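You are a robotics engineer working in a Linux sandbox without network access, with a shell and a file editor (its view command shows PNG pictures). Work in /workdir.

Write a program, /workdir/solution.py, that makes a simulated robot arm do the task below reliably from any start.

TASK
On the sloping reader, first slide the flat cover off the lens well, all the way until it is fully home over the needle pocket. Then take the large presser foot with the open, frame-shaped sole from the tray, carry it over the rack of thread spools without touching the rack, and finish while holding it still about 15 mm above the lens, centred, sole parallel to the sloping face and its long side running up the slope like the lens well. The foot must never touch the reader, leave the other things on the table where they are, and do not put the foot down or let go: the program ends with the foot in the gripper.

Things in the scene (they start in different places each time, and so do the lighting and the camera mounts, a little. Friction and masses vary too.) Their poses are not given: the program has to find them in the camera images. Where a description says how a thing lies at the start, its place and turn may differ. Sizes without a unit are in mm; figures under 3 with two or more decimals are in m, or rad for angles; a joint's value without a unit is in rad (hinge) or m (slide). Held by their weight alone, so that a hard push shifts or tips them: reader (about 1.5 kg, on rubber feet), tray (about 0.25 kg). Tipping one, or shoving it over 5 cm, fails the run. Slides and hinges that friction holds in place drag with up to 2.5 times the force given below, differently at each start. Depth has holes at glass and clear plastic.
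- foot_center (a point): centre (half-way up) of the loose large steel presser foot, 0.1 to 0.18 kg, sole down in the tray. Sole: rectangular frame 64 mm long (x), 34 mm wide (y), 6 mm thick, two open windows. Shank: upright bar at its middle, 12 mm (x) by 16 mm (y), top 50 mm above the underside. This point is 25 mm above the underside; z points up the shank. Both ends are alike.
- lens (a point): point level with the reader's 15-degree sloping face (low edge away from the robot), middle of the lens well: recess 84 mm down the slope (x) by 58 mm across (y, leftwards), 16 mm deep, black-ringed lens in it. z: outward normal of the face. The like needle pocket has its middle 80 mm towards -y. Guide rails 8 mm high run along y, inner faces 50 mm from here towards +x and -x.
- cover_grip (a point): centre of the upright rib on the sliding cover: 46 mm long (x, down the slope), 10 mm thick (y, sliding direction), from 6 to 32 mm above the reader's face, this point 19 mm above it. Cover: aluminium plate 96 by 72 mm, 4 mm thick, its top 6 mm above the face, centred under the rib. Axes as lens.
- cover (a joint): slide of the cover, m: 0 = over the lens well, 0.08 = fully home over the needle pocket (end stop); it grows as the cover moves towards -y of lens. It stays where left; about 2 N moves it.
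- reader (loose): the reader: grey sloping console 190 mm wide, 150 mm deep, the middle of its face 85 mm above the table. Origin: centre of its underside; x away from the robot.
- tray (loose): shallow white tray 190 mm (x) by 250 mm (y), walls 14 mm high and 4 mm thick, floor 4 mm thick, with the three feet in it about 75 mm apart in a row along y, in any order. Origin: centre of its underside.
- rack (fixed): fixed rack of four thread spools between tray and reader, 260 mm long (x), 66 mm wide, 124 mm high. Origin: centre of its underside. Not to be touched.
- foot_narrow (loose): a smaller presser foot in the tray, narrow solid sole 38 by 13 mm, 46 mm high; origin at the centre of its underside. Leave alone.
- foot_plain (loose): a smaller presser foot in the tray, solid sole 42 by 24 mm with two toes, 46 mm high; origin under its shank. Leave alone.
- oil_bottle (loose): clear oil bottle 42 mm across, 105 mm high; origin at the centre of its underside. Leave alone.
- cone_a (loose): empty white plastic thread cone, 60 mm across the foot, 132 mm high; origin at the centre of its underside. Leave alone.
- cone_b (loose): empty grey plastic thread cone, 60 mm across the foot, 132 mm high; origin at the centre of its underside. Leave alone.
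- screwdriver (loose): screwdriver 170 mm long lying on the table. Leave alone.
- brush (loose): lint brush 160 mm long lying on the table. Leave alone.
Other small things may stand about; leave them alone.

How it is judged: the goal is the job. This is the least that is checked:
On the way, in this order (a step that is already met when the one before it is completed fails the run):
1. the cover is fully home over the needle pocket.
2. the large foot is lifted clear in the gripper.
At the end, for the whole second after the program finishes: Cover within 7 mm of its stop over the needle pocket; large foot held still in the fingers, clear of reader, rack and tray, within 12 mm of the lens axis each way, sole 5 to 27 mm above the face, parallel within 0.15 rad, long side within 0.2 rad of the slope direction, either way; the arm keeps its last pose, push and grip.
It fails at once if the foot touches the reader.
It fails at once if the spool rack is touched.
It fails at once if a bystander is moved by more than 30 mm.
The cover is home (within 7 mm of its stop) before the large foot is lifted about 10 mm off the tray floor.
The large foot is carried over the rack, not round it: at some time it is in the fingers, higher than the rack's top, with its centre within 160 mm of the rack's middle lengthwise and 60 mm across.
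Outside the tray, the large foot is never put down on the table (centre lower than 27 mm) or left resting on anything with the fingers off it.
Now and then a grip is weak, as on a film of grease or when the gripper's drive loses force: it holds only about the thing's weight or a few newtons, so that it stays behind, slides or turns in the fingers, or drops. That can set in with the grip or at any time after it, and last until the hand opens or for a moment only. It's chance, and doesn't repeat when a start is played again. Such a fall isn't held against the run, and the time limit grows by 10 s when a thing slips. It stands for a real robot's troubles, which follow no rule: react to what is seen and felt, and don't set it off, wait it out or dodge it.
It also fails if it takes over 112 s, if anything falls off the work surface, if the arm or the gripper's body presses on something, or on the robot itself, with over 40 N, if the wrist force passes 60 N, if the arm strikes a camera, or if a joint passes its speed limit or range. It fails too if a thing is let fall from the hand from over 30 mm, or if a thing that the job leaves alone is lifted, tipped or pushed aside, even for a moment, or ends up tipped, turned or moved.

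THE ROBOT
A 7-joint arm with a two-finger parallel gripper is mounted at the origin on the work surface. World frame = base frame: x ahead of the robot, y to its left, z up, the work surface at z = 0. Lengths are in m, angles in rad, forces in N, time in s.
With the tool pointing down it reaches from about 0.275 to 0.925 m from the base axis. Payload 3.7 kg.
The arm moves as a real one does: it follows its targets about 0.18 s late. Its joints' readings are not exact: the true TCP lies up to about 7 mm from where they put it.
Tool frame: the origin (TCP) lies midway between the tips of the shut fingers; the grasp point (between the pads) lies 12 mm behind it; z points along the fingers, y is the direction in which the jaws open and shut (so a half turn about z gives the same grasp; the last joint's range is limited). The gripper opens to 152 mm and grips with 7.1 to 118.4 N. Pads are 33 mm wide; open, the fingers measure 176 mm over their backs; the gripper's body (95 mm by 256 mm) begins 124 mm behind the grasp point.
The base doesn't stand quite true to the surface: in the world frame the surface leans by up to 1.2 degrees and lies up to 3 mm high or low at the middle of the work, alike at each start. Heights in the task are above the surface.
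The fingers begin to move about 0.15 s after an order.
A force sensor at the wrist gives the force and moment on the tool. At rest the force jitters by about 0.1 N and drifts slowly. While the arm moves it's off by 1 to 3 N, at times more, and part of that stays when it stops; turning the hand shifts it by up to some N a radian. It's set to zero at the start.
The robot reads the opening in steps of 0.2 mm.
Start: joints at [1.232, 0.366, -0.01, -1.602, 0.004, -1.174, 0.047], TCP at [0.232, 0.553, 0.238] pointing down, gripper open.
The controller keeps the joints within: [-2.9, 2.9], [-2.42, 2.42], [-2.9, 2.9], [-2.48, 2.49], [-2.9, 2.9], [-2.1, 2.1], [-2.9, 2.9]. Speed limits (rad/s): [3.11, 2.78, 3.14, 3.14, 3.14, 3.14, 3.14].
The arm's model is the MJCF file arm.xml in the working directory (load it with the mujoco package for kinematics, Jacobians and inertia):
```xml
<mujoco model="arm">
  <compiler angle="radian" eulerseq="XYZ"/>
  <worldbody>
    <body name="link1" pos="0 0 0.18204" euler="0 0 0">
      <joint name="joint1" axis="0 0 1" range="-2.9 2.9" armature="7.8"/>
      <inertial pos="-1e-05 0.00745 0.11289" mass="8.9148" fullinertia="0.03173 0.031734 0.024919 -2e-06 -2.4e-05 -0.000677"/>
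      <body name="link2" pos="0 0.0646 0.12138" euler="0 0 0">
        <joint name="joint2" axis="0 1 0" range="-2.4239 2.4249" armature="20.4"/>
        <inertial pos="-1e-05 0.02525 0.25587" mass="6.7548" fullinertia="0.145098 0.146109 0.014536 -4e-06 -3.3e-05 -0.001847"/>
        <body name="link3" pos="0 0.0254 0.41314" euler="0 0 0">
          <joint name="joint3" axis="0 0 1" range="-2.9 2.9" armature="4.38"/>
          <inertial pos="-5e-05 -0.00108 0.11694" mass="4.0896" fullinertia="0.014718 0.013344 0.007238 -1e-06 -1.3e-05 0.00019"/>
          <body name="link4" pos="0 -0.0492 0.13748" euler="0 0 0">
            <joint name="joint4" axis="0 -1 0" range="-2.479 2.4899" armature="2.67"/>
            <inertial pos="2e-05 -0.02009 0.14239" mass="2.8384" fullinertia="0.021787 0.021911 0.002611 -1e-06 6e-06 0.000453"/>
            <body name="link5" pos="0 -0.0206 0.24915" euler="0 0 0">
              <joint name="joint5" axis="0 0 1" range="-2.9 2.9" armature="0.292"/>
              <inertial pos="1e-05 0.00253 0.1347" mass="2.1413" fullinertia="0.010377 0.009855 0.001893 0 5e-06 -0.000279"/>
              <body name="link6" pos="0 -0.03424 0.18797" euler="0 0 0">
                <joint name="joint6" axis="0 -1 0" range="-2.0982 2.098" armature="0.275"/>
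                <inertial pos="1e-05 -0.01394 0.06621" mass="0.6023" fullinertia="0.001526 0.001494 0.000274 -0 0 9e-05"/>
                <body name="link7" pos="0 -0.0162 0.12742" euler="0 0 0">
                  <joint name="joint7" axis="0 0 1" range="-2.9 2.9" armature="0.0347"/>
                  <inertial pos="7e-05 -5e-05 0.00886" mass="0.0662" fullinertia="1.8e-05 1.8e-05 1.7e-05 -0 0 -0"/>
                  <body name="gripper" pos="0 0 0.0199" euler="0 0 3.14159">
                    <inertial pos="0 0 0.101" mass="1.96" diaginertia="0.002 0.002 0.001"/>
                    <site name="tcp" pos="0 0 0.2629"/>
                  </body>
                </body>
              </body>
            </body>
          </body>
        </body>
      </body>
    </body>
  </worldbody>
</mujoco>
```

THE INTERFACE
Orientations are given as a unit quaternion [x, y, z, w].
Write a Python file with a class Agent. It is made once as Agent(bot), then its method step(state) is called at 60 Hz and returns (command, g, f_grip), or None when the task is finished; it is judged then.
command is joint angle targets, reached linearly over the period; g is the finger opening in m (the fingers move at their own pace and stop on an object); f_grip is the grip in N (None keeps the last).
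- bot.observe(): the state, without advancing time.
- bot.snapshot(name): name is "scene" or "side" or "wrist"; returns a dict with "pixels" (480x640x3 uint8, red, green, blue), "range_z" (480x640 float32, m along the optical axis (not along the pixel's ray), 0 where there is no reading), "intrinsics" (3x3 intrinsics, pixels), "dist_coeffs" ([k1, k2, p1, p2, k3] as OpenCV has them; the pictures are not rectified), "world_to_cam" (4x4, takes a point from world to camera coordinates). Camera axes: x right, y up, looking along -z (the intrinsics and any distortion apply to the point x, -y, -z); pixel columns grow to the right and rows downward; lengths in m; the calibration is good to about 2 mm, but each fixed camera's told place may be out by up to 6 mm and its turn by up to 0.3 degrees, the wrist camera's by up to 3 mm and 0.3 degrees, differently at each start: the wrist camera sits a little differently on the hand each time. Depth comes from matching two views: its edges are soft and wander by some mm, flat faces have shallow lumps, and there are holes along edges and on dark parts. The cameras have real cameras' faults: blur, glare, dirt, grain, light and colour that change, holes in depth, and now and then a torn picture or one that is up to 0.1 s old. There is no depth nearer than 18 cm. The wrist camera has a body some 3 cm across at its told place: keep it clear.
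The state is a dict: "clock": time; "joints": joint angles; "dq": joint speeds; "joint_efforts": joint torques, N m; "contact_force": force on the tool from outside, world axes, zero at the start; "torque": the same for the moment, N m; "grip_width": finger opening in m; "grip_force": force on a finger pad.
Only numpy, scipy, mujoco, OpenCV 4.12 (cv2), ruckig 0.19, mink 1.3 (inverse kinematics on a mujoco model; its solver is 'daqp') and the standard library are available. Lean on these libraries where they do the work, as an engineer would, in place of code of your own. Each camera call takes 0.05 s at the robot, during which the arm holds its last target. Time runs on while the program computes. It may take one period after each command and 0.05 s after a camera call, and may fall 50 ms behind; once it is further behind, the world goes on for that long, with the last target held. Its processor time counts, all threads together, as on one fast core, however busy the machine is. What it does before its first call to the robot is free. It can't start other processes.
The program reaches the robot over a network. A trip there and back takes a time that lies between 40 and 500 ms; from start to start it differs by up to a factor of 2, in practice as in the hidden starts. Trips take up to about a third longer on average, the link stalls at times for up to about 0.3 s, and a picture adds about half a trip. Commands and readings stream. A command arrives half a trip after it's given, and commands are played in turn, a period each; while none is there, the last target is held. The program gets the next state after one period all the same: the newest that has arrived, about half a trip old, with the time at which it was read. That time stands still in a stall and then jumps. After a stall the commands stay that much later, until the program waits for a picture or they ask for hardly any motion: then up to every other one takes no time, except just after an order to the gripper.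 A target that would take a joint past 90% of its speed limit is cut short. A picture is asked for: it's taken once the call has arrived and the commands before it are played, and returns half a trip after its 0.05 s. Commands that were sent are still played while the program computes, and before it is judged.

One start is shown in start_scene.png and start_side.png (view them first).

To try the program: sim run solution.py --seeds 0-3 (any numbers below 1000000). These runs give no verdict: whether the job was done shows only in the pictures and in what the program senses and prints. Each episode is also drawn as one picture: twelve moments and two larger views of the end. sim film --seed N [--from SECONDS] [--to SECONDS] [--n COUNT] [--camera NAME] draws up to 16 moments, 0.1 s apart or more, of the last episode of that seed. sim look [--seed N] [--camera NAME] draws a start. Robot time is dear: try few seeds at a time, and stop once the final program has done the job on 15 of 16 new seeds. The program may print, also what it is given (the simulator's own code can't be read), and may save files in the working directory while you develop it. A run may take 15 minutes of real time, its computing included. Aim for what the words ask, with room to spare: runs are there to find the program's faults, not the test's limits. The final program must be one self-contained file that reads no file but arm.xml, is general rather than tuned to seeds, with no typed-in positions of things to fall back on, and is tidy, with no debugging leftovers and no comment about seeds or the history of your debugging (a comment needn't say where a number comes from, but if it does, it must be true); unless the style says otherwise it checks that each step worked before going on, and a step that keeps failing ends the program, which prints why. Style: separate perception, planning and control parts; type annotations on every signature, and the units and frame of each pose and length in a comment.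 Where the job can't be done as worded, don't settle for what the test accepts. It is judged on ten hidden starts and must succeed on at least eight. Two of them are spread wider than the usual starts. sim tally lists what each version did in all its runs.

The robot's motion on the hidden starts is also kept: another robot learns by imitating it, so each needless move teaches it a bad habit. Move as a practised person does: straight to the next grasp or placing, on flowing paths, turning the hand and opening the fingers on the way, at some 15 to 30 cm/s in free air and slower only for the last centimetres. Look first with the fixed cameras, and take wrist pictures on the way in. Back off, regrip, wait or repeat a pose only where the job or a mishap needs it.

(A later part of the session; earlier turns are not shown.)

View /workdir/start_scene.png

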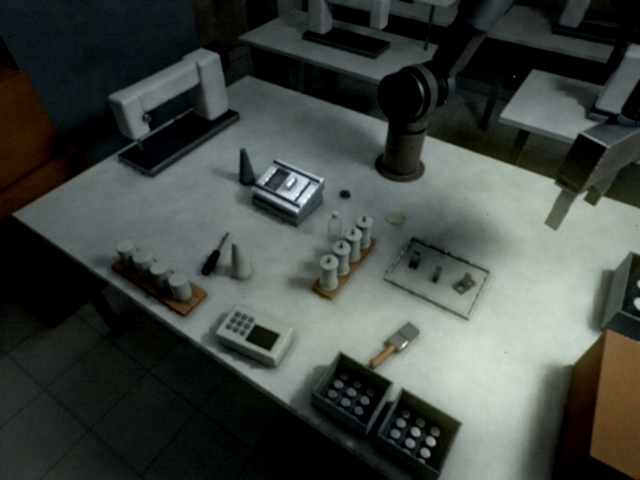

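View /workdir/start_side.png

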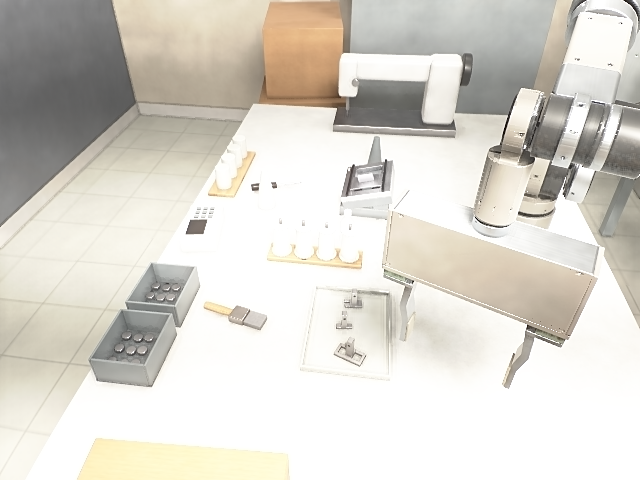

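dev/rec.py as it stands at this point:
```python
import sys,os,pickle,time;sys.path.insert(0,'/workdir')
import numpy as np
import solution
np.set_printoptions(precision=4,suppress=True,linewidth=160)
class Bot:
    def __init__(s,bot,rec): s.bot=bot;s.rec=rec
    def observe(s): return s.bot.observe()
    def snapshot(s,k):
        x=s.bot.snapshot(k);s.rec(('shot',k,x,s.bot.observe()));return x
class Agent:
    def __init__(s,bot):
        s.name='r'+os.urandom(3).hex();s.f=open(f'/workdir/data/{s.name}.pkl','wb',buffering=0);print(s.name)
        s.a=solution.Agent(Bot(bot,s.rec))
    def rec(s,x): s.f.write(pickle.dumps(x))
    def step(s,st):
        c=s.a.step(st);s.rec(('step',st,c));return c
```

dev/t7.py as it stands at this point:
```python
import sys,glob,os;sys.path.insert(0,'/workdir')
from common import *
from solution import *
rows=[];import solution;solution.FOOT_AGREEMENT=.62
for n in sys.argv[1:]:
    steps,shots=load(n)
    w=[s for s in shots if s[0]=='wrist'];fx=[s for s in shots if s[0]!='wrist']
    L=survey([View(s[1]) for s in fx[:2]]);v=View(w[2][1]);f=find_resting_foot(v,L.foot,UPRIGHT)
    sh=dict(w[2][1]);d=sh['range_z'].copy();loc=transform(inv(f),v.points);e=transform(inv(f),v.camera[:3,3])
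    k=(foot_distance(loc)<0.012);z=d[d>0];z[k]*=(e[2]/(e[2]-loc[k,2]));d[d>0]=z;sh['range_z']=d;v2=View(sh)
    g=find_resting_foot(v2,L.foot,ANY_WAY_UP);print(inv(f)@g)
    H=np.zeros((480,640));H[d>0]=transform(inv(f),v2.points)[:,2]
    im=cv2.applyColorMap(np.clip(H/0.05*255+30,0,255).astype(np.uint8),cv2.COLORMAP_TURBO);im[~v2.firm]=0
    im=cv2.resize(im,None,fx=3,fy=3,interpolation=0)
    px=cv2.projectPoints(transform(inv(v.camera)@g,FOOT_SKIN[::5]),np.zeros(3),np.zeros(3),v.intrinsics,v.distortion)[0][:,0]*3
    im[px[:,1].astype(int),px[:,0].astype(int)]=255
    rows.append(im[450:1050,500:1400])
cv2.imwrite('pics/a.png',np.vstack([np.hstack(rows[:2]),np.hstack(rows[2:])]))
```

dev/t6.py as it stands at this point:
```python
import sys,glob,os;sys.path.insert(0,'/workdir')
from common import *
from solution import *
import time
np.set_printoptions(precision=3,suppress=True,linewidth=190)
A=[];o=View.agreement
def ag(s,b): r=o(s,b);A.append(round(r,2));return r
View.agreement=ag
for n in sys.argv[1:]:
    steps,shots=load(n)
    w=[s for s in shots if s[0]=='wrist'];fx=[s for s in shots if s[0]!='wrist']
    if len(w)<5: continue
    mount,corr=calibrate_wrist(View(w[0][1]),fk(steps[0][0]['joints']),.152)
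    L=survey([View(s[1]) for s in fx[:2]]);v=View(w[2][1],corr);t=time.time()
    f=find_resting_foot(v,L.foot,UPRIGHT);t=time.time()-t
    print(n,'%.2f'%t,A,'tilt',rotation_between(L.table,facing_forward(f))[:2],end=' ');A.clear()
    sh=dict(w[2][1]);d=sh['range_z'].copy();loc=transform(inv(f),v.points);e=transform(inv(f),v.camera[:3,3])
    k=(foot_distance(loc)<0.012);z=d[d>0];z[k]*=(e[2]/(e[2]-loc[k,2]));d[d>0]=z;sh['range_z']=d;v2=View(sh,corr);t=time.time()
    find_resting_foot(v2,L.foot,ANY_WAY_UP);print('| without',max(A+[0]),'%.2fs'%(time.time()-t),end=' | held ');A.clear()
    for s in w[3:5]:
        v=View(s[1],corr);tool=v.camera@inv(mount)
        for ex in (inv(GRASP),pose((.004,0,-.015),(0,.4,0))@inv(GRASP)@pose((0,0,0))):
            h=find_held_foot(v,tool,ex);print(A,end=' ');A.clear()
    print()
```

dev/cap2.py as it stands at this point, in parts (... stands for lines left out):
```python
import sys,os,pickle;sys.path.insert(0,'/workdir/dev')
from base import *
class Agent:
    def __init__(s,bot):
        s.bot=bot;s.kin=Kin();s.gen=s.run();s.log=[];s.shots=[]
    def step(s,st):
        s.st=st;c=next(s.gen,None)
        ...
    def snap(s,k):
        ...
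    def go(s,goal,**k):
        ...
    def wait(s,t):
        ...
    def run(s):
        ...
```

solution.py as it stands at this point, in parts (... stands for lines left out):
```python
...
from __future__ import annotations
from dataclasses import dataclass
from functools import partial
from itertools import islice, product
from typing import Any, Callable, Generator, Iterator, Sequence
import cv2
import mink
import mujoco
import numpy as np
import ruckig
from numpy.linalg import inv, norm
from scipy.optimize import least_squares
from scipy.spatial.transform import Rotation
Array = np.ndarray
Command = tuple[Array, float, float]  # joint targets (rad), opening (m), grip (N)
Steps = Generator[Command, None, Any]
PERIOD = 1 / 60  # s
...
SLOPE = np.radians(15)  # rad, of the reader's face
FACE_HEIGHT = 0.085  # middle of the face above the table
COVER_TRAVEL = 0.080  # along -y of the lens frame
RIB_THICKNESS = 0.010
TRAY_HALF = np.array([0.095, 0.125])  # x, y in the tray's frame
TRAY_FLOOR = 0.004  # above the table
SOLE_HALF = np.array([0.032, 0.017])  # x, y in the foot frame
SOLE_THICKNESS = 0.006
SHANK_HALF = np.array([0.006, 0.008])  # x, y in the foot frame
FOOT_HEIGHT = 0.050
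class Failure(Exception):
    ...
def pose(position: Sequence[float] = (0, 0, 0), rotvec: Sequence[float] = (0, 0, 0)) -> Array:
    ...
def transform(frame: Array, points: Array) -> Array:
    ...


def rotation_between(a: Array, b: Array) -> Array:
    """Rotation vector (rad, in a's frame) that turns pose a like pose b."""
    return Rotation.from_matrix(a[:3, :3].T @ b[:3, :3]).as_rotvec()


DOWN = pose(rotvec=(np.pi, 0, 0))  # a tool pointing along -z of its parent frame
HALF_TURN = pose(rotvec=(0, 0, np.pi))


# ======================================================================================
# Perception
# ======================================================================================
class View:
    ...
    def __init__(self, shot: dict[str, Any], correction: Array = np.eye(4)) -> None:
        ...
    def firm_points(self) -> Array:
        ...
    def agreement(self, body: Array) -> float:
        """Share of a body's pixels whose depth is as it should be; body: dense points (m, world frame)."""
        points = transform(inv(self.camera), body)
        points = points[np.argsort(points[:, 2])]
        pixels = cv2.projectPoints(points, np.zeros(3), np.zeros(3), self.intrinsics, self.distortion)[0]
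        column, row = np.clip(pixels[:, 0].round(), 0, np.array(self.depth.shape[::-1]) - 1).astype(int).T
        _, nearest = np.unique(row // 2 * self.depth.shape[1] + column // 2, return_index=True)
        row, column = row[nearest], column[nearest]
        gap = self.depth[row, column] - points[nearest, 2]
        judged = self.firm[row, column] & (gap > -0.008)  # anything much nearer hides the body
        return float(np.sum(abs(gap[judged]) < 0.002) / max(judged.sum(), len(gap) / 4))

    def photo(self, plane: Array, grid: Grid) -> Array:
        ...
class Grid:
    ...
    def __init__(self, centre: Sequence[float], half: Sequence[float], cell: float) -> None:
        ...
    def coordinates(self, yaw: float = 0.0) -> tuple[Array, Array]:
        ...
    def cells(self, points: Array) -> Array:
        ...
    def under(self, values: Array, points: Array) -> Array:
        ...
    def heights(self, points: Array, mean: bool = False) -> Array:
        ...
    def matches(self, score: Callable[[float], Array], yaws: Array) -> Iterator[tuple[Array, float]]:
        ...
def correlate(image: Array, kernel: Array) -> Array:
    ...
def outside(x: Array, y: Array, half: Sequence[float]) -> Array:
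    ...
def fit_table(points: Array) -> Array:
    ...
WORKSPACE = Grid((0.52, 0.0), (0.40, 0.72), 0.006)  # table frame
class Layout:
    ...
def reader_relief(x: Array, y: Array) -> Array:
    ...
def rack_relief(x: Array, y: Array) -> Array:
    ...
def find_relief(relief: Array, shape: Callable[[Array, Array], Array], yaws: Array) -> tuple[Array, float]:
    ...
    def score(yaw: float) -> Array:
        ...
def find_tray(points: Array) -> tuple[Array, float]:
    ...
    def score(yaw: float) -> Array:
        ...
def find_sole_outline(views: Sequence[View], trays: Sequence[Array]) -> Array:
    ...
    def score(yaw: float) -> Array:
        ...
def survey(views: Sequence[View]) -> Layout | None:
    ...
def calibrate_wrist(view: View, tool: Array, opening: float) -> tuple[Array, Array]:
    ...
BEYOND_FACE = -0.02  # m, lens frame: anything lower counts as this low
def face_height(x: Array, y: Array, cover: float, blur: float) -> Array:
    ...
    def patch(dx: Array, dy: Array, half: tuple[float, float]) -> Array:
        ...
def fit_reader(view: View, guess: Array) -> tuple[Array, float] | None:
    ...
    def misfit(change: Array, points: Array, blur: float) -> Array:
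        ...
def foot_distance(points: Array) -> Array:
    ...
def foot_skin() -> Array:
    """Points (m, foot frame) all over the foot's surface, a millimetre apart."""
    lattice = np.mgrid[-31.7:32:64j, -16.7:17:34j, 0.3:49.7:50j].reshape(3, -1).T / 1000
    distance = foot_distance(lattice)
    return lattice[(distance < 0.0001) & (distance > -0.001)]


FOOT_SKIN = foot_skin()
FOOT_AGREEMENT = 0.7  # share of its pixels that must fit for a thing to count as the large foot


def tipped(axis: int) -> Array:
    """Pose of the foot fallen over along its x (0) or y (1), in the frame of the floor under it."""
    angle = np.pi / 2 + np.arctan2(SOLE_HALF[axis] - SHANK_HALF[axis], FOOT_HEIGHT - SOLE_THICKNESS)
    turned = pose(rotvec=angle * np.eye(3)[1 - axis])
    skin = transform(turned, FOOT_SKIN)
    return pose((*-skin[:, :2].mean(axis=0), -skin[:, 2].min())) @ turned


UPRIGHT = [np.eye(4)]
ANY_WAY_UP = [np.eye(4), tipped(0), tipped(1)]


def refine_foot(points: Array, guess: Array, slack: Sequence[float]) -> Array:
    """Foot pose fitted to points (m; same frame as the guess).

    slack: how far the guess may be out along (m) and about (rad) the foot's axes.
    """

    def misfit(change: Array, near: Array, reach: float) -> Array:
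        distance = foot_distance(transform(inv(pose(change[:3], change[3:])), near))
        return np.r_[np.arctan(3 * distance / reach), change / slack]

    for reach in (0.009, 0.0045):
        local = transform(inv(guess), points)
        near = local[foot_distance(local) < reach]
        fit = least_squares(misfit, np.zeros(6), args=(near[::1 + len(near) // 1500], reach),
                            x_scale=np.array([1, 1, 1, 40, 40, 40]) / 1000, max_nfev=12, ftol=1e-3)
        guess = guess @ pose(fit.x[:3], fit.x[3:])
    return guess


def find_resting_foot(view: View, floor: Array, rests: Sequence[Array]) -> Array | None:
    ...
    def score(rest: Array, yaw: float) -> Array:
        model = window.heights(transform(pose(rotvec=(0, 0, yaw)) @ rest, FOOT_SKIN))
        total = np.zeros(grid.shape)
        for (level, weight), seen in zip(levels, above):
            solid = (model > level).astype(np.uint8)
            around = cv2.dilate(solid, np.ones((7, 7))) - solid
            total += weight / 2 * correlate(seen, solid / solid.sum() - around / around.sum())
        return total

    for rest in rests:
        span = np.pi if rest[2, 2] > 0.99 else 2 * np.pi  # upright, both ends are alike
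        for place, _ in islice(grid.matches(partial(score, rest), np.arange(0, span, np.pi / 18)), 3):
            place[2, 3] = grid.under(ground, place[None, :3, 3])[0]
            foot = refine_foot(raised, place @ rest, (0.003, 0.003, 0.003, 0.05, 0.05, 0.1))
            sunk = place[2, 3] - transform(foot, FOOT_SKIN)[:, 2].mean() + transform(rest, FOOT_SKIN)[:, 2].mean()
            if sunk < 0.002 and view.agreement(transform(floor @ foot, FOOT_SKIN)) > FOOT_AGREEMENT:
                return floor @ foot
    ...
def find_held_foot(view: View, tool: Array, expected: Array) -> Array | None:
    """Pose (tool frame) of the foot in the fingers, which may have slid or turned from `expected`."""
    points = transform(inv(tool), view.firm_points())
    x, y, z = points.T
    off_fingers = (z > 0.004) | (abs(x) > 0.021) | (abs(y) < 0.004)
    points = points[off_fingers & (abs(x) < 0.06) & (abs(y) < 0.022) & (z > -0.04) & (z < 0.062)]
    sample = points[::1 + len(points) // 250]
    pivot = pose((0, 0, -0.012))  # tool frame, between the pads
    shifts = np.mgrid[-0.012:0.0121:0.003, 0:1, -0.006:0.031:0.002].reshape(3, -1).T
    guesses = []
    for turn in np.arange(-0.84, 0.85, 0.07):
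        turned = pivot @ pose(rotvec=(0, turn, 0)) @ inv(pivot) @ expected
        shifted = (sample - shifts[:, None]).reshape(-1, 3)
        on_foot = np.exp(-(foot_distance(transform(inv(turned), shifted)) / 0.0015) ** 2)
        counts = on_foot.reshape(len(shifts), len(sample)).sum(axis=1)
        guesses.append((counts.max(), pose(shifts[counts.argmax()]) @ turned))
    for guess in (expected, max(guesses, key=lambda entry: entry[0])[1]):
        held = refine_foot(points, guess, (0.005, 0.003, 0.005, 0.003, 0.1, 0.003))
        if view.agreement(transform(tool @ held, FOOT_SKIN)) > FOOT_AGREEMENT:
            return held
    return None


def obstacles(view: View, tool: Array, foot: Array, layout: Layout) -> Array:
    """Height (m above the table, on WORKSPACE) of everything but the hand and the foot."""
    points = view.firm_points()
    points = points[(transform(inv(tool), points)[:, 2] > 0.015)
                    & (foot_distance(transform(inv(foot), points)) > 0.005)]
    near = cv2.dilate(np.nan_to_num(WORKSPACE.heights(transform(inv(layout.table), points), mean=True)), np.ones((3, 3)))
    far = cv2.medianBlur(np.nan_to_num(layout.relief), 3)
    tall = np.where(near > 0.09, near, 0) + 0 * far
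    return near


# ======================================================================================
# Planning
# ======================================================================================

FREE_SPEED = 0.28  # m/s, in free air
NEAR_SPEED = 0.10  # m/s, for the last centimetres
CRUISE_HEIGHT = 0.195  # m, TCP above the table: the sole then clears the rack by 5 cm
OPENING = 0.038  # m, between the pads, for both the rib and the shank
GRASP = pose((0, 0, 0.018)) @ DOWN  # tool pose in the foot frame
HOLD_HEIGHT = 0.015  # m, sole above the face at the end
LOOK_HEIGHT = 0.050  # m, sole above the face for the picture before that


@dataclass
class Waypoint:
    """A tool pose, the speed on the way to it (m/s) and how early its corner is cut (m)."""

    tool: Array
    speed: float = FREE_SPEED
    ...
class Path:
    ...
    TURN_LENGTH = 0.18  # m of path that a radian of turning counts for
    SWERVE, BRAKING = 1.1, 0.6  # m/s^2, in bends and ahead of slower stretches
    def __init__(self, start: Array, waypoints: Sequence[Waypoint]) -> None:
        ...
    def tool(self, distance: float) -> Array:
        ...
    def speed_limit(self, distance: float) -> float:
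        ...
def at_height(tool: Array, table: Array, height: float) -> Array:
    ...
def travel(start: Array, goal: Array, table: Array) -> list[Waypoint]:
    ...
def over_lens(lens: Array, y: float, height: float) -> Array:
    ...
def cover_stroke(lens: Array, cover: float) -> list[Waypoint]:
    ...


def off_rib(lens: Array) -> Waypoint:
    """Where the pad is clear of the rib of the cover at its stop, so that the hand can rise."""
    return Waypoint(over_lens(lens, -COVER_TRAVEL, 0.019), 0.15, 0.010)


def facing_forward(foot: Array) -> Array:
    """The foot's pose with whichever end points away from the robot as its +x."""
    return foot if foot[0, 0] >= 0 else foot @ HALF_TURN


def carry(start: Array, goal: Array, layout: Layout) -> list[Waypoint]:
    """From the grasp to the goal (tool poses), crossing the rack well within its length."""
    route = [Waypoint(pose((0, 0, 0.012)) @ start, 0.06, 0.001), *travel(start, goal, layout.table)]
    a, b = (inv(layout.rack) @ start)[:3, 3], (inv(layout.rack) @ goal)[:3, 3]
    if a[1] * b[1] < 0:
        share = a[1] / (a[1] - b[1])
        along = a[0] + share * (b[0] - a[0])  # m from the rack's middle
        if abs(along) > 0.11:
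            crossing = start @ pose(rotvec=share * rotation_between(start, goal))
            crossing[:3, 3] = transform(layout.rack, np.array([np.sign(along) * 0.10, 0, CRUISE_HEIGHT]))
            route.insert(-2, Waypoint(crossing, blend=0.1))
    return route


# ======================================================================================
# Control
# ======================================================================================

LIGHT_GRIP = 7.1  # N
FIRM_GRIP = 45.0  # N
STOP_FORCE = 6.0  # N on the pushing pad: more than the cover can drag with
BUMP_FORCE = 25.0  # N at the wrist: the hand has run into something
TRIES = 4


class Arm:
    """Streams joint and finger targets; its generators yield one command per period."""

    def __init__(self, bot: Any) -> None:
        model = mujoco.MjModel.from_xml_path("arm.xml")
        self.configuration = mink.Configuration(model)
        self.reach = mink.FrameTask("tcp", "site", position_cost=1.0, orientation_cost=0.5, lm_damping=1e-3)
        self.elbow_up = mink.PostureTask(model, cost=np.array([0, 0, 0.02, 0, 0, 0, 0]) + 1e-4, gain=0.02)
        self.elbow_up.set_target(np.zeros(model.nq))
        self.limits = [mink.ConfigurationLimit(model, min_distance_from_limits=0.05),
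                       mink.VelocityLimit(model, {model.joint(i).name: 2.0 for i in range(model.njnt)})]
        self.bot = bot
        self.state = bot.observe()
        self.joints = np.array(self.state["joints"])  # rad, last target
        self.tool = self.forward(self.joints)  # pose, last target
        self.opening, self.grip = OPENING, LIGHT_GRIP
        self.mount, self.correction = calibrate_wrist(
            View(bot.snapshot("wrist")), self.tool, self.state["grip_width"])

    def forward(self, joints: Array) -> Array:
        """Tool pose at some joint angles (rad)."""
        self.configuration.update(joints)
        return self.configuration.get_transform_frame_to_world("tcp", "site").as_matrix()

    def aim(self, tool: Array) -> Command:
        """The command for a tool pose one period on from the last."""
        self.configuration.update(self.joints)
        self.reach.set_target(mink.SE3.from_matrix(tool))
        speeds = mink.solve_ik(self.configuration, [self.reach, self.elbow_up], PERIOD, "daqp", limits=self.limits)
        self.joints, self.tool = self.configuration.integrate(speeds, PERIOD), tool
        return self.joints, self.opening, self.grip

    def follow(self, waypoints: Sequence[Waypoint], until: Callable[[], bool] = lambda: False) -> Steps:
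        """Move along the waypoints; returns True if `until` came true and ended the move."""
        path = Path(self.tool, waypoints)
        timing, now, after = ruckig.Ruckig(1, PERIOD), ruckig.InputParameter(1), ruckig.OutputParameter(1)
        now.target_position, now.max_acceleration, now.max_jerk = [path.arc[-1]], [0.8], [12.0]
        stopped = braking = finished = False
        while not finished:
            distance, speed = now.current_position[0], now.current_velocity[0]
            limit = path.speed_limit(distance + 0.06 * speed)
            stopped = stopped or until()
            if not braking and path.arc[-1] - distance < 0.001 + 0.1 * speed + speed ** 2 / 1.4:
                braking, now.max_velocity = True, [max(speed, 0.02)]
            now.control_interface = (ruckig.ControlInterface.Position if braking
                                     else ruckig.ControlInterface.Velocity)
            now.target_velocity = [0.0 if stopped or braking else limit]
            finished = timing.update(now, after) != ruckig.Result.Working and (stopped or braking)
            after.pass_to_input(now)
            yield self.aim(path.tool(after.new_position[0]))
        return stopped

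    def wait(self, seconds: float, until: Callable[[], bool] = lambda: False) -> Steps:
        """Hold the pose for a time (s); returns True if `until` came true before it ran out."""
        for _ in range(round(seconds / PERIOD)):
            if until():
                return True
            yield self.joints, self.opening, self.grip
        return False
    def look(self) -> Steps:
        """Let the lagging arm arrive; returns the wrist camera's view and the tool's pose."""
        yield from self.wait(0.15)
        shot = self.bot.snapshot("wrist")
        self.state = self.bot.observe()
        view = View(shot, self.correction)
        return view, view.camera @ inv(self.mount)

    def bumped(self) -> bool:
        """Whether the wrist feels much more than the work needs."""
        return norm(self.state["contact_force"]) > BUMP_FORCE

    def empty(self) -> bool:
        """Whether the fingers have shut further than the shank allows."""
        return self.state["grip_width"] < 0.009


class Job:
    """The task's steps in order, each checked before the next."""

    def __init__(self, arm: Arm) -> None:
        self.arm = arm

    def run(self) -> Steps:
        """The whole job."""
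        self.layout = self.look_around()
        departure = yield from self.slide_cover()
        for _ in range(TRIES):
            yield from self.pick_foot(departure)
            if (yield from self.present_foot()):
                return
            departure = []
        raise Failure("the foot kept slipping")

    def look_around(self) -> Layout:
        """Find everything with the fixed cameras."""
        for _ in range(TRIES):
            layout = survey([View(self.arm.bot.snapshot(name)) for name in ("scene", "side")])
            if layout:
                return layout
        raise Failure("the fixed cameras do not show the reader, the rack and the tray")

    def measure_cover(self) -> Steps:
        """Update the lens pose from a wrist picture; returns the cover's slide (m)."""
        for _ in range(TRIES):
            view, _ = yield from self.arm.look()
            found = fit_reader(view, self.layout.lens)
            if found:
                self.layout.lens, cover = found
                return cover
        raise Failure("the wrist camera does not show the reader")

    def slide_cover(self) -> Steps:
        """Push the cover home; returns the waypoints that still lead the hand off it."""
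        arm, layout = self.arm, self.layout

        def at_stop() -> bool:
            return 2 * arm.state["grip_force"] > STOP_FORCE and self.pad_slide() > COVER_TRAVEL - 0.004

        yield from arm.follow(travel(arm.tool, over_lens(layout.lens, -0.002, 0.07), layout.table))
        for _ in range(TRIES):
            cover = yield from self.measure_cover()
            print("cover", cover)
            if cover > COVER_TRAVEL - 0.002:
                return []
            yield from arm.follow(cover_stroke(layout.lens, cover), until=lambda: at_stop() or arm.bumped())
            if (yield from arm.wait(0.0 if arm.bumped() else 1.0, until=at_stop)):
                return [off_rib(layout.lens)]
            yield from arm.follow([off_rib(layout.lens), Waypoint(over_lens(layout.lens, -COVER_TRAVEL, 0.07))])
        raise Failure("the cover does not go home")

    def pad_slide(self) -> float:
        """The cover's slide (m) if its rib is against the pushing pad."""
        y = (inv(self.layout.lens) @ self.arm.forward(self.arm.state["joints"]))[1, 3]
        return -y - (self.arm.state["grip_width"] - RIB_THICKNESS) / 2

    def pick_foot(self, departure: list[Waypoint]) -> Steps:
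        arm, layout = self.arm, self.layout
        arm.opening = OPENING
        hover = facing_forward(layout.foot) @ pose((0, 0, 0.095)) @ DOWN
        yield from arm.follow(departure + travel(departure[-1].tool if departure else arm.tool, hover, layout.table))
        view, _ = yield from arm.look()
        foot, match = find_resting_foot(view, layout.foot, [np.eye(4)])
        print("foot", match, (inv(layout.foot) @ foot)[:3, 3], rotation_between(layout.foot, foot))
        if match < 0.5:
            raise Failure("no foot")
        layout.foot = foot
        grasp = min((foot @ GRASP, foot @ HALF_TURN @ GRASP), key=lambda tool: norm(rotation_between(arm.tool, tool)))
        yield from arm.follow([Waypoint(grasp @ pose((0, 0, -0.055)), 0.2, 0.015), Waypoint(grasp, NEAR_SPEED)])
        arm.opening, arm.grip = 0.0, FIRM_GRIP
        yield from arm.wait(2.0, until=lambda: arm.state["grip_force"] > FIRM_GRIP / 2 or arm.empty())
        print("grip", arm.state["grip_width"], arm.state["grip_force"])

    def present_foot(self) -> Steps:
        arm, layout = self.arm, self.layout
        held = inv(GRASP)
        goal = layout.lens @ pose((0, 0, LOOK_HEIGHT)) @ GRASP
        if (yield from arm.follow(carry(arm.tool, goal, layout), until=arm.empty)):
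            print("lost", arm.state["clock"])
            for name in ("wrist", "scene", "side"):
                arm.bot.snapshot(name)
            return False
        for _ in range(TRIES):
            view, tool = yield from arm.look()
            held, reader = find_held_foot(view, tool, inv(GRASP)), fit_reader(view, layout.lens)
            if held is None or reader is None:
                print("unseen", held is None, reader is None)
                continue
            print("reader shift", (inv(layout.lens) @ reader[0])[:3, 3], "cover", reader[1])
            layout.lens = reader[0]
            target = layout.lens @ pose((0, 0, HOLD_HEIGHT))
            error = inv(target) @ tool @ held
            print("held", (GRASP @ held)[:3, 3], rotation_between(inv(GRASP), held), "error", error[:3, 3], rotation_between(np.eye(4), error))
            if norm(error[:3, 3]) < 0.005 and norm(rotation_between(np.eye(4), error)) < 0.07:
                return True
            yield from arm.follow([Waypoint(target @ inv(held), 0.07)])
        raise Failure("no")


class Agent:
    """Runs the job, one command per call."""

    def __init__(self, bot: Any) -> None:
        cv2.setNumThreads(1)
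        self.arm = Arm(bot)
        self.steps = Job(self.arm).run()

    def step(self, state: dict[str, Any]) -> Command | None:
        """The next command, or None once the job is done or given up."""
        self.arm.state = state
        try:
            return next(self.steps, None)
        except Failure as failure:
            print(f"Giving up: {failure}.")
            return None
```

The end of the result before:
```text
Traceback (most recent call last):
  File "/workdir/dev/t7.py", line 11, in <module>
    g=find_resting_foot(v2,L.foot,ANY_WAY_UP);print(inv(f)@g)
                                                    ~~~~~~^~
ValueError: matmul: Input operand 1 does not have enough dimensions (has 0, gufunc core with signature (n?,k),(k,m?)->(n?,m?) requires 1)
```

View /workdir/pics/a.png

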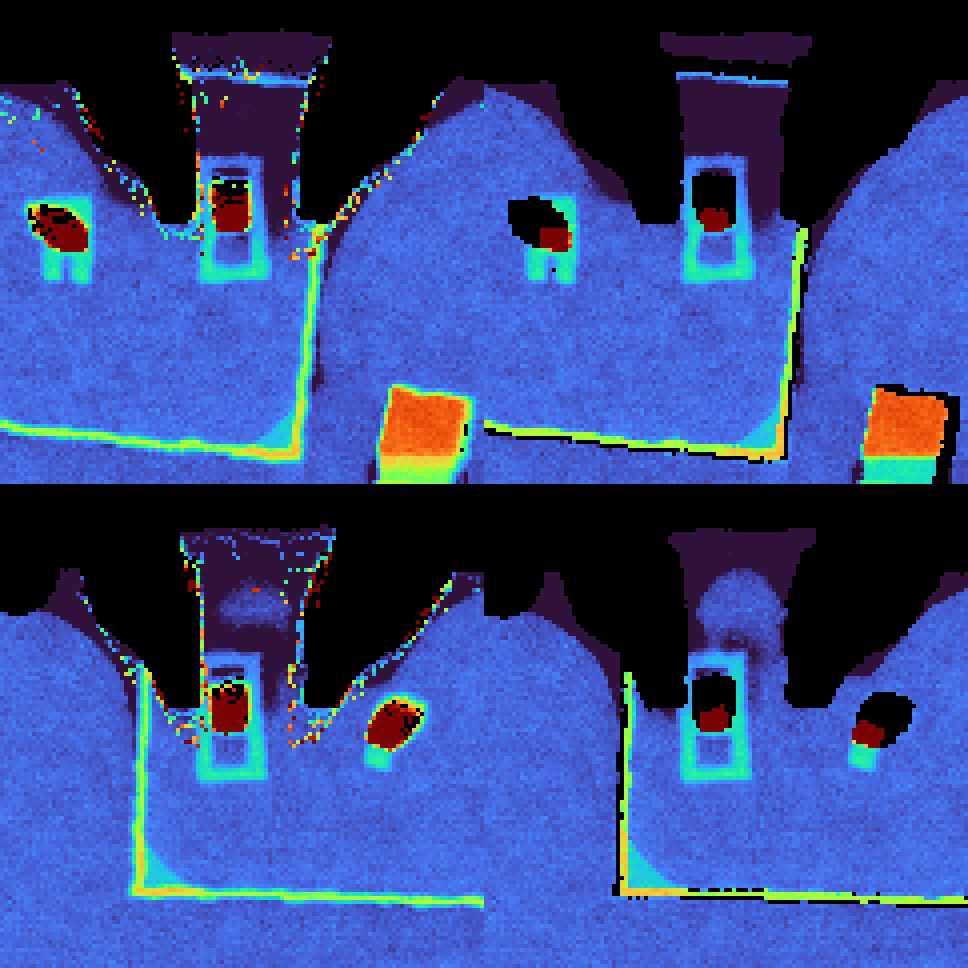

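```bash
cd /workdir; sed -i "s/v=View(w\[2\]\[1\])/corr=calibrate_wrist(View(w[0][1]),fk(steps[0][0]['joints']),.152)[1];v=View(w[2][1],corr)/; s/View(sh)/View(sh,corr)/" dev/t7.py; python dev/t7.py r756388 r756698 r760486 r760504 && echo ok
```

```text
[[ 0.7027 -0.7114  0.0062 -0.1846]
 [ 0.7113  0.7027  0.013  -0.0685]
 [-0.0136 -0.0048  0.9999  0.0074]
 [ 0.      0.      0.      1.    ]]
[[-0.9739 -0.2198 -0.0566  0.1224]
 [ 0.2197 -0.9755  0.0084  0.0864]
 [-0.057  -0.0042  0.9984  0.0084]
 [ 0.      0.      0.      1.    ]]
[[-0.9902  0.1309  0.048  -0.1288]
 [-0.1309 -0.9914  0.0041 -0.0392]
 [ 0.0481 -0.0022  0.9988  0.0079]
 [ 0.      0.      0.      1.    ]]
[[ 0.9357 -0.3524 -0.0159 -0.1098]
 [ 0.3527  0.9353  0.0282  0.1778]
 [ 0.0049 -0.0321  0.9995  0.0074]
 [ 0.      0.      0.      1.    ]]
ok
```

```bash
cd /workdir; python - <<'E'
s=open('solution.py').read()
s=s.replace('''            if sunk < 0.002 and view.agreement(transform(floor @ foot, FOOT_SKIN)) > FOOT_AGREEMENT:
''','''            if sunk < 0.002 and shows_foot(view, floor @ foot):
''').replace("if view.agreement(transform(tool @ held, FOOT_SKIN)) > FOOT_AGREEMENT:","if shows_foot(view, tool @ held):")
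s=s.replace("FOOT_AGREEMENT = 0.7  # share of its pixels that must fit for a thing to count as the large foot\n","")
s=s.replace('''def refine_foot(''','''def shows_foot(view: View, foot: Array) -> bool:
    """Whether the view shows both the frame sole and the shank of a foot at this pose."""
    skin, in_sole = transform(foot, FOOT_SKIN), FOOT_SKIN[:, 2] < SOLE_THICKNESS
    return view.agreement(skin[in_sole]) > 0.7 and view.agreement(skin[~in_sole]) > 0.35


def refine_foot(''').replace("abs(gap[judged]) < 0.002","abs(gap[judged]) < 0.0025")
open('solution.py','w').write(s)
s=open('dev/t6.py').read()
s=s.replace("find_resting_foot(v2,L.foot,ANY_WAY_UP);print('| without',max(A+[0]),","g=find_resting_foot(v2,L.foot,ANY_WAY_UP);print('| without',g is None,A[:5],")
s=s.replace("for ex in (inv(GRASP),pose((.004,0,-.015),(0,.4,0))@inv(GRASP)@pose((0,0,0))):","for ex in (inv(GRASP),):")
open('dev/t6.py','w').write(s)
E
OMP_NUM_THREADS=1 python dev/t6.py $(ls data | grep '^r7[256]' | sed s/.pkl//)
```

```text
r752714 0.14 [0.94, 0.96] tilt [0.008 0.009] | without True [0.43, 0.9, 0.01, 0.08, 0.26] 0.66s | held [0.92, 0.99] [0.9, 0.96] 
r752725 0.14 [0.89, 0.95] tilt [0.014 0.004] | without True [0.33, 0.22, 0.48, 0.16, 0.11] 0.76s | held [0.82, 0.94] [0.84, 0.99] 
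r756388 0.13 [0.92, 0.86] tilt [-0.01  -0.005] | without True [0.4, 0.83, 0.07, 0.12, 0.11] 0.60s | held [0.87, 0.95] [0.87, 0.95] 
r756405 0.12 [0.88, 0.96] tilt [-0.     0.004] | without True [0.35, 0.69, 0.04, 0.37, 0.07] 0.68s | held [0.87, 0.96] [0.83, 0.98] 
r756698 0.12 [0.86, 0.92] tilt [-0.004  0.004] | without True [0.28, 0.33, 0.87, 0.02, 0.05] 0.60s | held [0.87, 0.99] [0.88, 0.98] 
r756857 0.13 [0.91, 0.91] tilt [-0.002  0.005] | without True [0.33, 0.18, 0.4, 0.06] 0.67s | held [0.87, 0.96] [0.89, 0.99] 
r760486 0.14 [0.88, 0.96] tilt [ 0.002 -0.002] | without True [0.9, 0.01, 0.02, 0.15, 0.15] 0.62s | held [0.89, 0.98] [0.86, 0.99] 
r760504 0.17 [0.89, 0.9] tilt [0.006 0.002] | without False [0.36, 0.79, 0.76] 0.22s | held [0.91, 0.96] [0.97, 0.96] 
r760850 0.12 [0.88, 0.98] tilt [-0.01   0.009] | without True [0.31, 0.48, 0.12, 0.15, 0.13] 0.66s | held [0.96, 0.99] [0.94, 0.97] 
r761217 0.13 [0.87, 0.95] tilt [-0.005  0.003] | without True [0.36, 0.33, 0.04, 0.05] 0.62s | held [0.93, 0.95] [0.91, 0.92]
```

```bash
cd /workdir; python - <<'E'
s=open('solution.py').read()
s=s.replace("for place, _ in islice(","for place, match in islice(").replace("            if sunk < 0.002 and shows_foot","            if match > 0.45 and sunk < 0.002 and shows_foot")
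a=s.index("def obstacles(");b=s.index("# ====",a)
s=s[:a]+'''def obstacles(view: View, tool: Array, foot: Array, layout: Layout) -> Array:
    """Height (m above the table, on WORKSPACE) of all but the hand and the foot, a little swollen."""
    points = view.firm_points()
    points = points[(transform(inv(tool), points)[:, 2] > 0.015)
                    & (foot_distance(transform(inv(foot), points)) > 0.005)]
    near = WORKSPACE.heights(transform(inv(layout.table), points), mean=True)
    far = cv2.medianBlur(np.nan_to_num(layout.relief), 3)
    heights = np.where(np.isfinite(near), near, far * (far > 0.065))
    caps = cv2.dilate(heights * (heights > 0.065), np.ones((5, 5)))  # the clear bottle shows only its cap
    return np.maximum(cv2.dilate(heights, np.ones((2, 2))), caps)


'''+s[b:]

a=s.index("def facing_forward");b=s.index("# ====",a)
s=s[:a]+'''def carry(start: Array, goal: Array, layout: Layout) -> list[Waypoint]:
    """Gently off the ground and on to the goal (tool poses), crossing the rack well within its length."""
    route = [Waypoint(pose((0, 0, 0.012)) @ start, 0.06, 0.001), *travel(start, goal, layout.table)]
    a, b = (inv(layout.rack) @ start)[:3, 3], (inv(layout.rack) @ goal)[:3, 3]
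    if a[1] * b[1] < 0:
        share = a[1] / (a[1] - b[1])
        along = a[0] + share * (b[0] - a[0])  # m from the rack's middle
        if abs(along) > 0.11:
            crossing = start @ pose(rotvec=share * rotation_between(start, goal))
            crossing[:3, 3] = transform(layout.rack, np.array([np.sign(along) * 0.11, 0, CRUISE_HEIGHT]))
            route.insert(-2, Waypoint(crossing, blend=0.1))
    return route


def approach(goal: Array, speed: float = NEAR_SPEED) -> list[Waypoint]:
    """To a tool pose, the last stretch along the fingers at a speed (m/s)."""
    return [Waypoint(goal @ pose((0, 0, -0.05)), 0.2, 0.015), Waypoint(goal, speed)]


def forwards(tool: Array) -> Array:
    """Of a tool pose and its half turn, the one with the camera on the side away from the robot."""
    return tool if tool[0, 0] >= 0 else tool @ HALF_TURN


def lean(frame: Array) -> float:
    """Angle (rad) between a pose's z axis and straight up."""
    return float(np.arccos(np.clip(frame[2, 2], -1, 1)))


def hand_points(opening: float) -> Array:
    """Points (m, tool frame) on the fingers and on the lower side of the gripper's body."""
    x, side, back, z = np.mgrid[-0.016:0.016:5j, -1:1:2j, 0:1:3j, -0.135:0:28j].reshape(4, -1)
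    thickness = np.interp(z, (-0.08, -0.045, 0), (0.018, 0.010, 0.006))
    body = np.mgrid[-0.048:0.048:9j, -0.128:0.128:22j, -0.136:-0.136:1j].reshape(3, -1).T
    return np.vstack([np.c_[x, side * (opening / 2 + back * thickness), z], body])


def clearance(points: Array, heights: Array, table: Array) -> float:
    """Least height (m) of points (m, world frame) above obstacles (m above the table, on WORKSPACE)."""
    points = transform(inv(table), points)
    return float(np.min(points[:, 2] - WORKSPACE.under(heights, points)))


def rescue_grasps(foot: Array, heights: Array, table: Array) -> Iterator[tuple[Array, float]]:
    """Tool poses and openings (m) that take a fallen foot's shank unobstructed, the straightest first."""
    options = product(sorted(np.arange(-1.8, 1.81, 0.1), key=abs), (0.012, 0.006, 0.002), (0.030, 0.036),
                      (0, np.pi / 2), (OPENING, 0.026))
    for pitch, depth, along, heading, opening in options:
        in_foot = pose((0, 0, along), (0, 0, heading)) @ DOWN @ pose(rotvec=(0, pitch, 0)) @ pose((0, 0, depth))
        tool = foot @ in_foot
        if lean(tool @ DOWN) > STEEPEST_LEAN or abs(tool[2, 1]) > 0.45:
            continue
        hand = hand_points(opening)
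        if (foot_distance(transform(in_foot, np.vstack([hand, hand_points(0.018)]))).min() > 0.0005
                and clearance(transform(tool, hand), heights, table) > 0.005):
            yield forwards(tool), opening


def standing_places(tool: Array, held: Array, heights: Array, layout: Layout) -> Iterator[Array]:
    """Tool poses that let the held foot (pose, tool frame) go at its place in the tray, least turn first.

    Where the hand cannot lean far enough, the foot is let go leaning, short of its tipping point.
    """
    pitch = np.arctan2(held[0, 2], -held[2, 2])  # rad, of the shank about the jaws' axis
    places = []
    for heading in np.arange(0, 2 * np.pi, np.pi / 8):
        place = (layout.foot @ pose(rotvec=(0, 0, heading)) @ DOWN
                 @ pose(rotvec=(0, np.clip(pitch, -STEEPEST_LEAN, STEEPEST_LEAN), 0)))
        skin = transform(inv(layout.foot) @ place @ held, FOOT_SKIN[::7])
        sole = skin[FOOT_SKIN[::7, 2] < SOLE_THICKNESS]
        shift = np.r_[-sole[:, :2].mean(axis=0), 0.003 - skin[:, 2].min()]  # m, foot frame
        place = layout.foot @ pose(shift) @ inv(layout.foot) @ place
        if (clearance(transform(place, hand_points(OPENING)), heights, layout.table) > 0.004
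                and clearance(transform(place @ held, FOOT_SKIN[::7]), heights, layout.table) > 0):
            places.append(place)
    yield from sorted(places, key=lambda place: norm(rotation_between(tool, place)))


'''+s[b:]
s=s.replace("LOOK_HEIGHT = 0.050  # m, sole above the face for the picture before that\n","LOOK_HEIGHT = 0.050  # m, sole above the face for the picture before that\nSTEEPEST_LEAN = 0.72  # rad, of the hand from the vertical\n")

s=s.replace('''    def follow(self''','''    def can_reach(self, goal: Array) -> bool:
        """Whether the joints can take the tool straight to a pose, with some range to spare."""
        joints, tool, path = self.joints, self.tool, Path(self.tool, [Waypoint(goal)])
        for distance in np.linspace(0, path.arc[-1], 2 + int(path.arc[-1] / 0.005)):
            self.aim(path.tool(distance))
        spare = self.configuration.model.jnt_range[:, 1] - abs(self.joints)
        self.joints, self.tool = joints, tool
        return spare.min() > 0.1

    def follow(self''')
s=s.replace('''    def bumped(self''','''    def measured(self) -> Array:
        """Tool pose by the newest joint readings."""
        return self.forward(self.state["joints"])

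    def close(self) -> Steps:
        """Shut the fingers; returns whether they hold something as thick as the shank firmly."""
        self.opening, self.grip = 0.0, FIRM_GRIP
        yield from self.wait(2.0, until=lambda: self.state["grip_width"] < 0.02)
        yield from self.wait(0.6, until=lambda: not self.weak() or self.empty())
        return not (self.weak() or self.empty() or self.state["grip_width"] > 0.02)

    def release(self, opening: float = OPENING) -> Steps:
        """Open the fingers to a width (m) and wait until they are there."""
        self.opening, self.grip = opening, FIRM_GRIP
        yield from self.wait(2.0, until=lambda: self.state["grip_width"] > opening - 0.003)

    def weak(self) -> bool:
        """Whether the pads press with much less than a firm grip."""
        return self.state["grip_force"] < FIRM_GRIP / 2

    def bumped(self''')

a=s.index("class Job:");b=s.index("class Agent:")
s=s[:a]+'''class Job:
    """The task's steps in order, each checked before the next."""

    def __init__(self, arm: Arm) -> None:
        self.arm = arm
        self.layout = self.look_around()
        self.tray_heights: Array | None = None  # obstacles round the foot's place, once seen closely
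        self.lost_at: Array | None = None  # tool pose where the foot left the fingers

    def run(self) -> Steps:
        """The whole job."""
        departure = yield from self.slide_cover()
        for _ in range(PICKS):
            if (yield from self.pick_foot(departure)) and (yield from self.present_foot()):
                print("Done: the cover is home and the foot is held over the lens.")
                return
            departure = []
        raise Failure("the foot does not stay in the fingers")

    def look_around(self) -> Layout:
        """Find everything with the fixed cameras."""
        for _ in range(TRIES):
            layout = survey([View(self.arm.bot.snapshot(name)) for name in ("scene", "side")])
            if layout:
                return layout
        raise Failure("the fixed cameras do not show the reader, the rack and the tray")

    # ---- The cover -------------------------------------------------------------------

    def slide_cover(self) -> Steps:
        """Push the cover home; returns the waypoints that still lead the hand off it."""
        arm, layout = self.arm, self.layout
        yield from arm.follow(travel(arm.tool, over_lens(layout.lens, -0.002, 0.07), layout.table))
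        cover = yield from self.measure_cover()
        for _ in range(TRIES):
            yield from arm.follow(cover_stroke(layout.lens, cover), until=lambda: self.at_stop() or arm.bumped())
            yield from arm.wait(1.0, until=lambda: self.at_stop() or arm.bumped())
            if self.at_stop():
                return [off_rib(layout.lens)]
            print("The cover's stop was not felt; looking.")
            yield from arm.follow([off_rib(layout.lens), Waypoint(over_lens(layout.lens, -COVER_TRAVEL, 0.07))])
            cover = yield from self.measure_cover()
            if cover > COVER_TRAVEL - 0.002:
                return []
        raise Failure("the cover does not go home")

    def measure_cover(self) -> Steps:
        """Update the lens pose from a wrist picture; returns the cover's slide (m)."""
        for _ in range(TRIES):
            view, _ = yield from self.arm.look()
            found = fit_reader(view, self.layout.lens)
            if found:
                self.layout.lens, cover = found
                return cover
        raise Failure("the wrist camera does not show the reader")

    def at_stop(self) -> bool:
        """Whether the pushing pad meets more than the cover's drag, about where the stop should be."""
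        push = 2 * self.arm.state["grip_force"]  # N: the reading is the mean of both pads
        slide = -(inv(self.layout.lens) @ self.arm.measured())[1, 3] - (OPENING - RIB_THICKNESS) / 2
        return push > STOP_FORCE and slide > COVER_TRAVEL - 0.004

    # ---- Taking the foot -------------------------------------------------------------

    def pick_foot(self, departure: list[Waypoint]) -> Steps:
        """Find and grip the foot; returns whether it is now held ready to carry."""
        arm, layout = self.arm, self.layout
        arm.opening = OPENING
        foot, heights = yield from self.find_foot(departure)
        grasp = min((foot @ GRASP, foot @ HALF_TURN @ GRASP), key=lambda tool: norm(rotation_between(arm.tool, tool)))
        if self.tray_heights is None:
            layout.foot, self.tray_heights = foot, heights
        elif lean(foot) > 0.5 or clearance(transform(grasp, hand_points(OPENING)), heights, layout.table) < 0.004:
            yield from self.rescue_foot(foot, heights)
            return False
        return (yield from self.grip_at(grasp, NEAR_SPEED))

    def find_foot(self, departure: list[Waypoint]) -> Steps:
        """Look from above the foot's place, or where it fell; returns its pose and the obstacles round it."""
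        arm, layout = self.arm, self.layout
        for viewpoint, floors in viewpoints(layout, self.lost_at):
            start = departure[-1].tool if departure else arm.tool
            yield from arm.follow(departure + travel(start, viewpoint, layout.table))
            departure = []
            for _ in range(2):
                view, tool = yield from arm.look()
                for floor in floors:
                    foot = find_resting_foot(view, floor, UPRIGHT if self.tray_heights is None else ANY_WAY_UP)
                    if foot is not None:
                        self.lost_at = foot
                        return foot, obstacles(view, tool, foot, layout)
        raise Failure("the large foot is nowhere to be seen")

    def grip_at(self, grasp: Array, speed: float) -> Steps:
        """Go to a tool pose, the last stretch at a speed (m/s); returns whether the shank is gripped."""
        arm, opening = self.arm, self.arm.opening
        if not (yield from arm.follow(approach(grasp, speed), until=arm.bumped)):
            for _ in range(2):
                if (yield from arm.close()):
                    return True
                print("The grip is not firm; opening again.")
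                missed = arm.empty()
                yield from arm.release(opening)
                if missed:
                    break
        yield from arm.follow([Waypoint(grasp @ pose((0, 0, -0.05)), NEAR_SPEED)])
        return False

    def rescue_foot(self, foot: Array, heights: Array) -> Steps:
        """Bring a foot that cannot be gripped from the top back to its place, upright."""
        arm, layout = self.arm, self.layout
        print("The foot lies awkwardly; standing it up in the tray.")
        for grasp, opening in rescue_grasps(foot, heights, layout.table):
            if arm.can_reach(grasp):
                arm.opening = opening
                yield from arm.follow([Waypoint(at_height(grasp @ pose((0, 0, -0.08)), layout.table, max(
                    (inv(layout.table) @ arm.tool)[2, 3], 0.1)))])
                if (yield from self.grip_at(grasp, 0.04)):
                    yield from self.stand_foot(inv(grasp) @ foot)
                return
        raise Failure("the fallen foot lies where the fingers cannot get at it")

    def stand_foot(self, held: Array) -> Steps:
        """Stand the held foot (pose, tool frame) at its place in the tray and draw back."""
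        arm, layout = self.arm, self.layout
        for place in standing_places(arm.tool, held, self.tray_heights, layout):
            if arm.can_reach(place):
                break
        else:
            raise Failure("there is no way to stand the foot in the tray")
        above = pose((0, 0, 0.015)) @ place
        if (yield from arm.follow(carry(arm.tool, above, layout), until=self.dropped)):
            return
        arm.grip = LIGHT_GRIP  # lets the shank slide, should the sole land early
        yield from arm.follow([Waypoint(place, 0.04)], until=arm.bumped)
        yield from arm.wait(0.2)
        yield from arm.release()
        yield from arm.follow([Waypoint(arm.tool @ pose((0, 0, -0.05)), NEAR_SPEED)])
        self.lost_at = None

    def dropped(self) -> bool:
        """Whether the foot has left the fingers; notes where."""
        if self.arm.empty():
            print("The foot has slipped out of the fingers.")
            self.lost_at = self.arm.measured()
        return self.arm.empty()

    # ---- Holding it over the lens ----------------------------------------------------

    def present_foot(self) -> Steps:
        """Carry the foot to the lens; returns whether it is seen to stay there, in place."""
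        arm, layout = self.arm, self.layout
        held = inv(GRASP)
        goal = layout.lens @ pose((0, 0, LOOK_HEIGHT)) @ GRASP
        if (yield from arm.follow(carry(arm.tool, goal, layout), until=self.dropped)):
            return False
        slips = 0
        for _ in range(2 * TRIES):
            view, tool = yield from arm.look()
            if self.dropped():
                return False
            seen, reader = find_held_foot(view, tool, held), fit_reader(view, layout.lens)
            if seen is None or reader is None:
                continue
            layout.lens, cover = reader
            if cover < COVER_TRAVEL - 0.007:
                raise Failure("the cover is no longer home")
            slipped, held = not alike(held, seen, 0.004, 0.05), seen
            slips += slipped
            target = layout.lens @ pose((0, 0, HOLD_HEIGHT))
            print("DBG held", (GRASP @ held)[:3, 3], rotation_between(inv(GRASP), held), "err", (inv(target) @ tool @ held)[:3, 3], rotation_between(target, tool @ held), "cover %.4f" % cover)
            if slips > 1 or not alike(inv(GRASP), held, 0.024, 0.5) or not arm.can_reach(target @ inv(held)):
                print("The foot is loose in the fingers; gripping it afresh in the tray.")
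                yield from self.stand_foot(held)
                return False
            if alike(target, tool @ held, 0.006, 0.07):
                if not slipped:
                    return True
            elif (yield from arm.follow([Waypoint(target @ inv(held), 0.07)], until=self.dropped)):
                return False
        raise Failure("the foot is not seen to settle over the lens")


'''+s[b:]
s=s.replace("TRIES = 4\n","TRIES = 4  # of any one step\nPICKS = 6  # of the foot, counting those that only stand it up\n")
s=s.replace('''DOWN = pose(''','''def alike(a: Array, b: Array, distance: float, angle: float) -> bool:
    """Whether two poses lie within a distance (m) and an angle (rad) of each other."""
    return norm(a[:3, 3] - b[:3, 3]) < distance and norm(rotation_between(a, b)) < angle


DOWN = pose(''')
s=s.replace('''def hand_points(''','''def viewpoints(layout: Layout, lost_at: Array | None) -> Iterator[tuple[Array, list[Array]]]:
    """Tool poses from which to look for the foot, in turn, each with the floors (poses) it may rest on."""
    if lost_at is None or norm((lost_at - layout.foot)[:2, 3]) < 0.04:
        yield forwards(layout.foot @ DOWN) @ pose((-0.012, 0, -0.095)), [layout.foot]
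    centre = (inv(layout.table) @ (layout.tray if lost_at is None else lost_at))[:2, 3]
    for offset in ((0, 0), (0, 0.14), (0, -0.14), (0.14, 0), (-0.1, 0)):
        floor = layout.table @ pose((*(centre + offset), 0))
        near_reader = norm((floor - layout.lens)[:2, 3]) < 0.2
        yield floor @ pose((-0.05, 0, CRUISE_HEIGHT)) @ DOWN, [layout.lens, floor] if near_reader else [floor]


def hand_points(''')
s=s.replace('''        self.arm = Arm(bot)
        self.steps = Job(self.arm).run()
''','''        self.arm = Arm(bot)
        self.steps = Job(self.arm).run()
''').replace('''        self.layout = self.look_around()
        self.tray_h''','''        self.layout: Layout  # set by the first step
        self.tray_h''').replace('''        """The whole job."""
''','''        """The whole job."""
        self.layout = self.look_around()
''')
open('solution.py','w').write(s)
E
OMP_NUM_THREADS=1 python dev/t6.py $(ls data | grep '^r7[256]' | sed s/.pkl//) | cut -c1-90
cat > dev/inj.py <<'E'
# fault injection: lets the fingers go slack once during the carry; plan read from dev/plan.txt
import sys,os;sys.path.insert(0,'/workdir/dev')
import rec,numpy as np
from numpy.linalg import inv
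class Agent(rec.Agent):
    def __init__(s,bot):
        super().__init__(bot);s.n=None;s.k=0
        plans=open('/workdir/dev/plan.txt').read().split('\n')[:-1]
        for i,p in enumerate(plans):
            try: os.close(os.open(f'/workdir/data/lock{i}',os.O_CREAT|os.O_EXCL));break
            except FileExistsError: pass
        s.at,s.dur,s.w=map(float,p.split());print('inject',p)
    def step(s,st):
        c=super().step(st)
        if c is None: return c
        if s.n is None and st['grip_force']>30 and c[1]==0: s.n=0
        if s.n is not None:
            s.n+=1
            if s.at*60<=s.n<(s.at+s.dur)*60: return c[0],s.w,c[2]
        return c
E
printf "0.0 1.0 0.022\n1.2 0.4 0.022\n2.3 0.4 0.022\n3.6 0.4 0.022\n" > dev/plan.txt; rm -f data/lock*; sim run dev/inj.py --seeds 20-23
```

```text
seed 20: ran (22.31 s, 1.2 s of it while the program computed)
  peaks (forces smoothed over 0.04 s; joint_speed as a share of its limit): {'wrist_N': 13.82, 'joint_speed': 0.25}
  printed:
    r54730f
    inject 1.2 0.4 0.022
    The foot has slipped out of the fingers.
    The foot lies awkwardly; standing it up in the tray.
    Giving up: the fallen foot lies where the fingers cannot get at it.
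seed 21: ran (25.18 s, 0.79 s of it while the program computed)
  peaks (forces smoothed over 0.04 s; joint_speed as a share of its limit): {'wrist_N': 16.67, 'joint_speed': 0.19}
  printed:
    rb43287
    inject 3.6 0.4 0.022
    The foot has slipped out of the fingers.
    DBG held [-0.0002  0.0014  0.0001] [-0.0015 -0.0041 -0.001 ] err [0.     0.0064 0.0401] [-0.0027 -0.0076 -0.0023] cover 0.0803
    DBG held [-0.0002  0.0012  0.0003] [-0.003   0.001  -0.0005] err [-0.0002 -0.0005  0.0016] [-0.0019  0.0045  0.0012] cover 0.0805
    Done: the cover is home and the foot is held over the lens.
seed 22: ran (28.31 s, 1.21 s of it while the program computed)
  peaks (forces smoothed over 0.04 s; joint_speed as a share of its limit): {'wrist_N': 13.39, 'joint_speed': 0.21}
  printed:
    rdee69e
    inject 0.0 1.0 0.022
    The foot has slipped out of the fingers.
    DBG held [-0.0017  0.0015  0.0003] [ 0.0004 -0.0029 -0.0009] err [-0.0006  0.0066  0.0418] [ 0.0005 -0.0088  0.003 ] cover 0.0805
    DBG held [-0.0016  0.0016  0.0003] [ 0.0014 -0.0022 -0.0015] err [0.0004 0.0008 0.0027] [0.0006 0.001  0.0007] cover 0.0804
    Done: the cover is home and the foot is held over the lens.
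seed 23: ran (43.04 s, 11.35 s of it while the program computed)
  peaks (forces smoothed over 0.04 s; joint_speed as a share of its limit): {'wrist_N': 17.92, 'joint_speed': 0.26}
  printed:
    rf165a3
    inject 2.3 0.4 0.022
    The foot has slipped out of the fingers.
    Giving up: the large foot is nowhere to be seen.
seed 20 drawn, picture: /workdir/pics/film_38_20.png
seed 21 drawn, picture: /workdir/pics/film_38_21.png
seed 22 drawn, picture: /workdir/pics/film_38_22.png
seed 23 drawn, picture: /workdir/pics/film_38_23.png
4 run
Traceback (most recent call last):
  File "/workdir/dev/t6.py", line 16, in <module>
    print(n,'%.2f'%t,A,'tilt',rotation_between(L.table,facing_forward(f))[:2],end=' ');A.clear()
                                                       ^^^^^^^^^^^^^^
NameError: name 'facing_forward' is not defined
```

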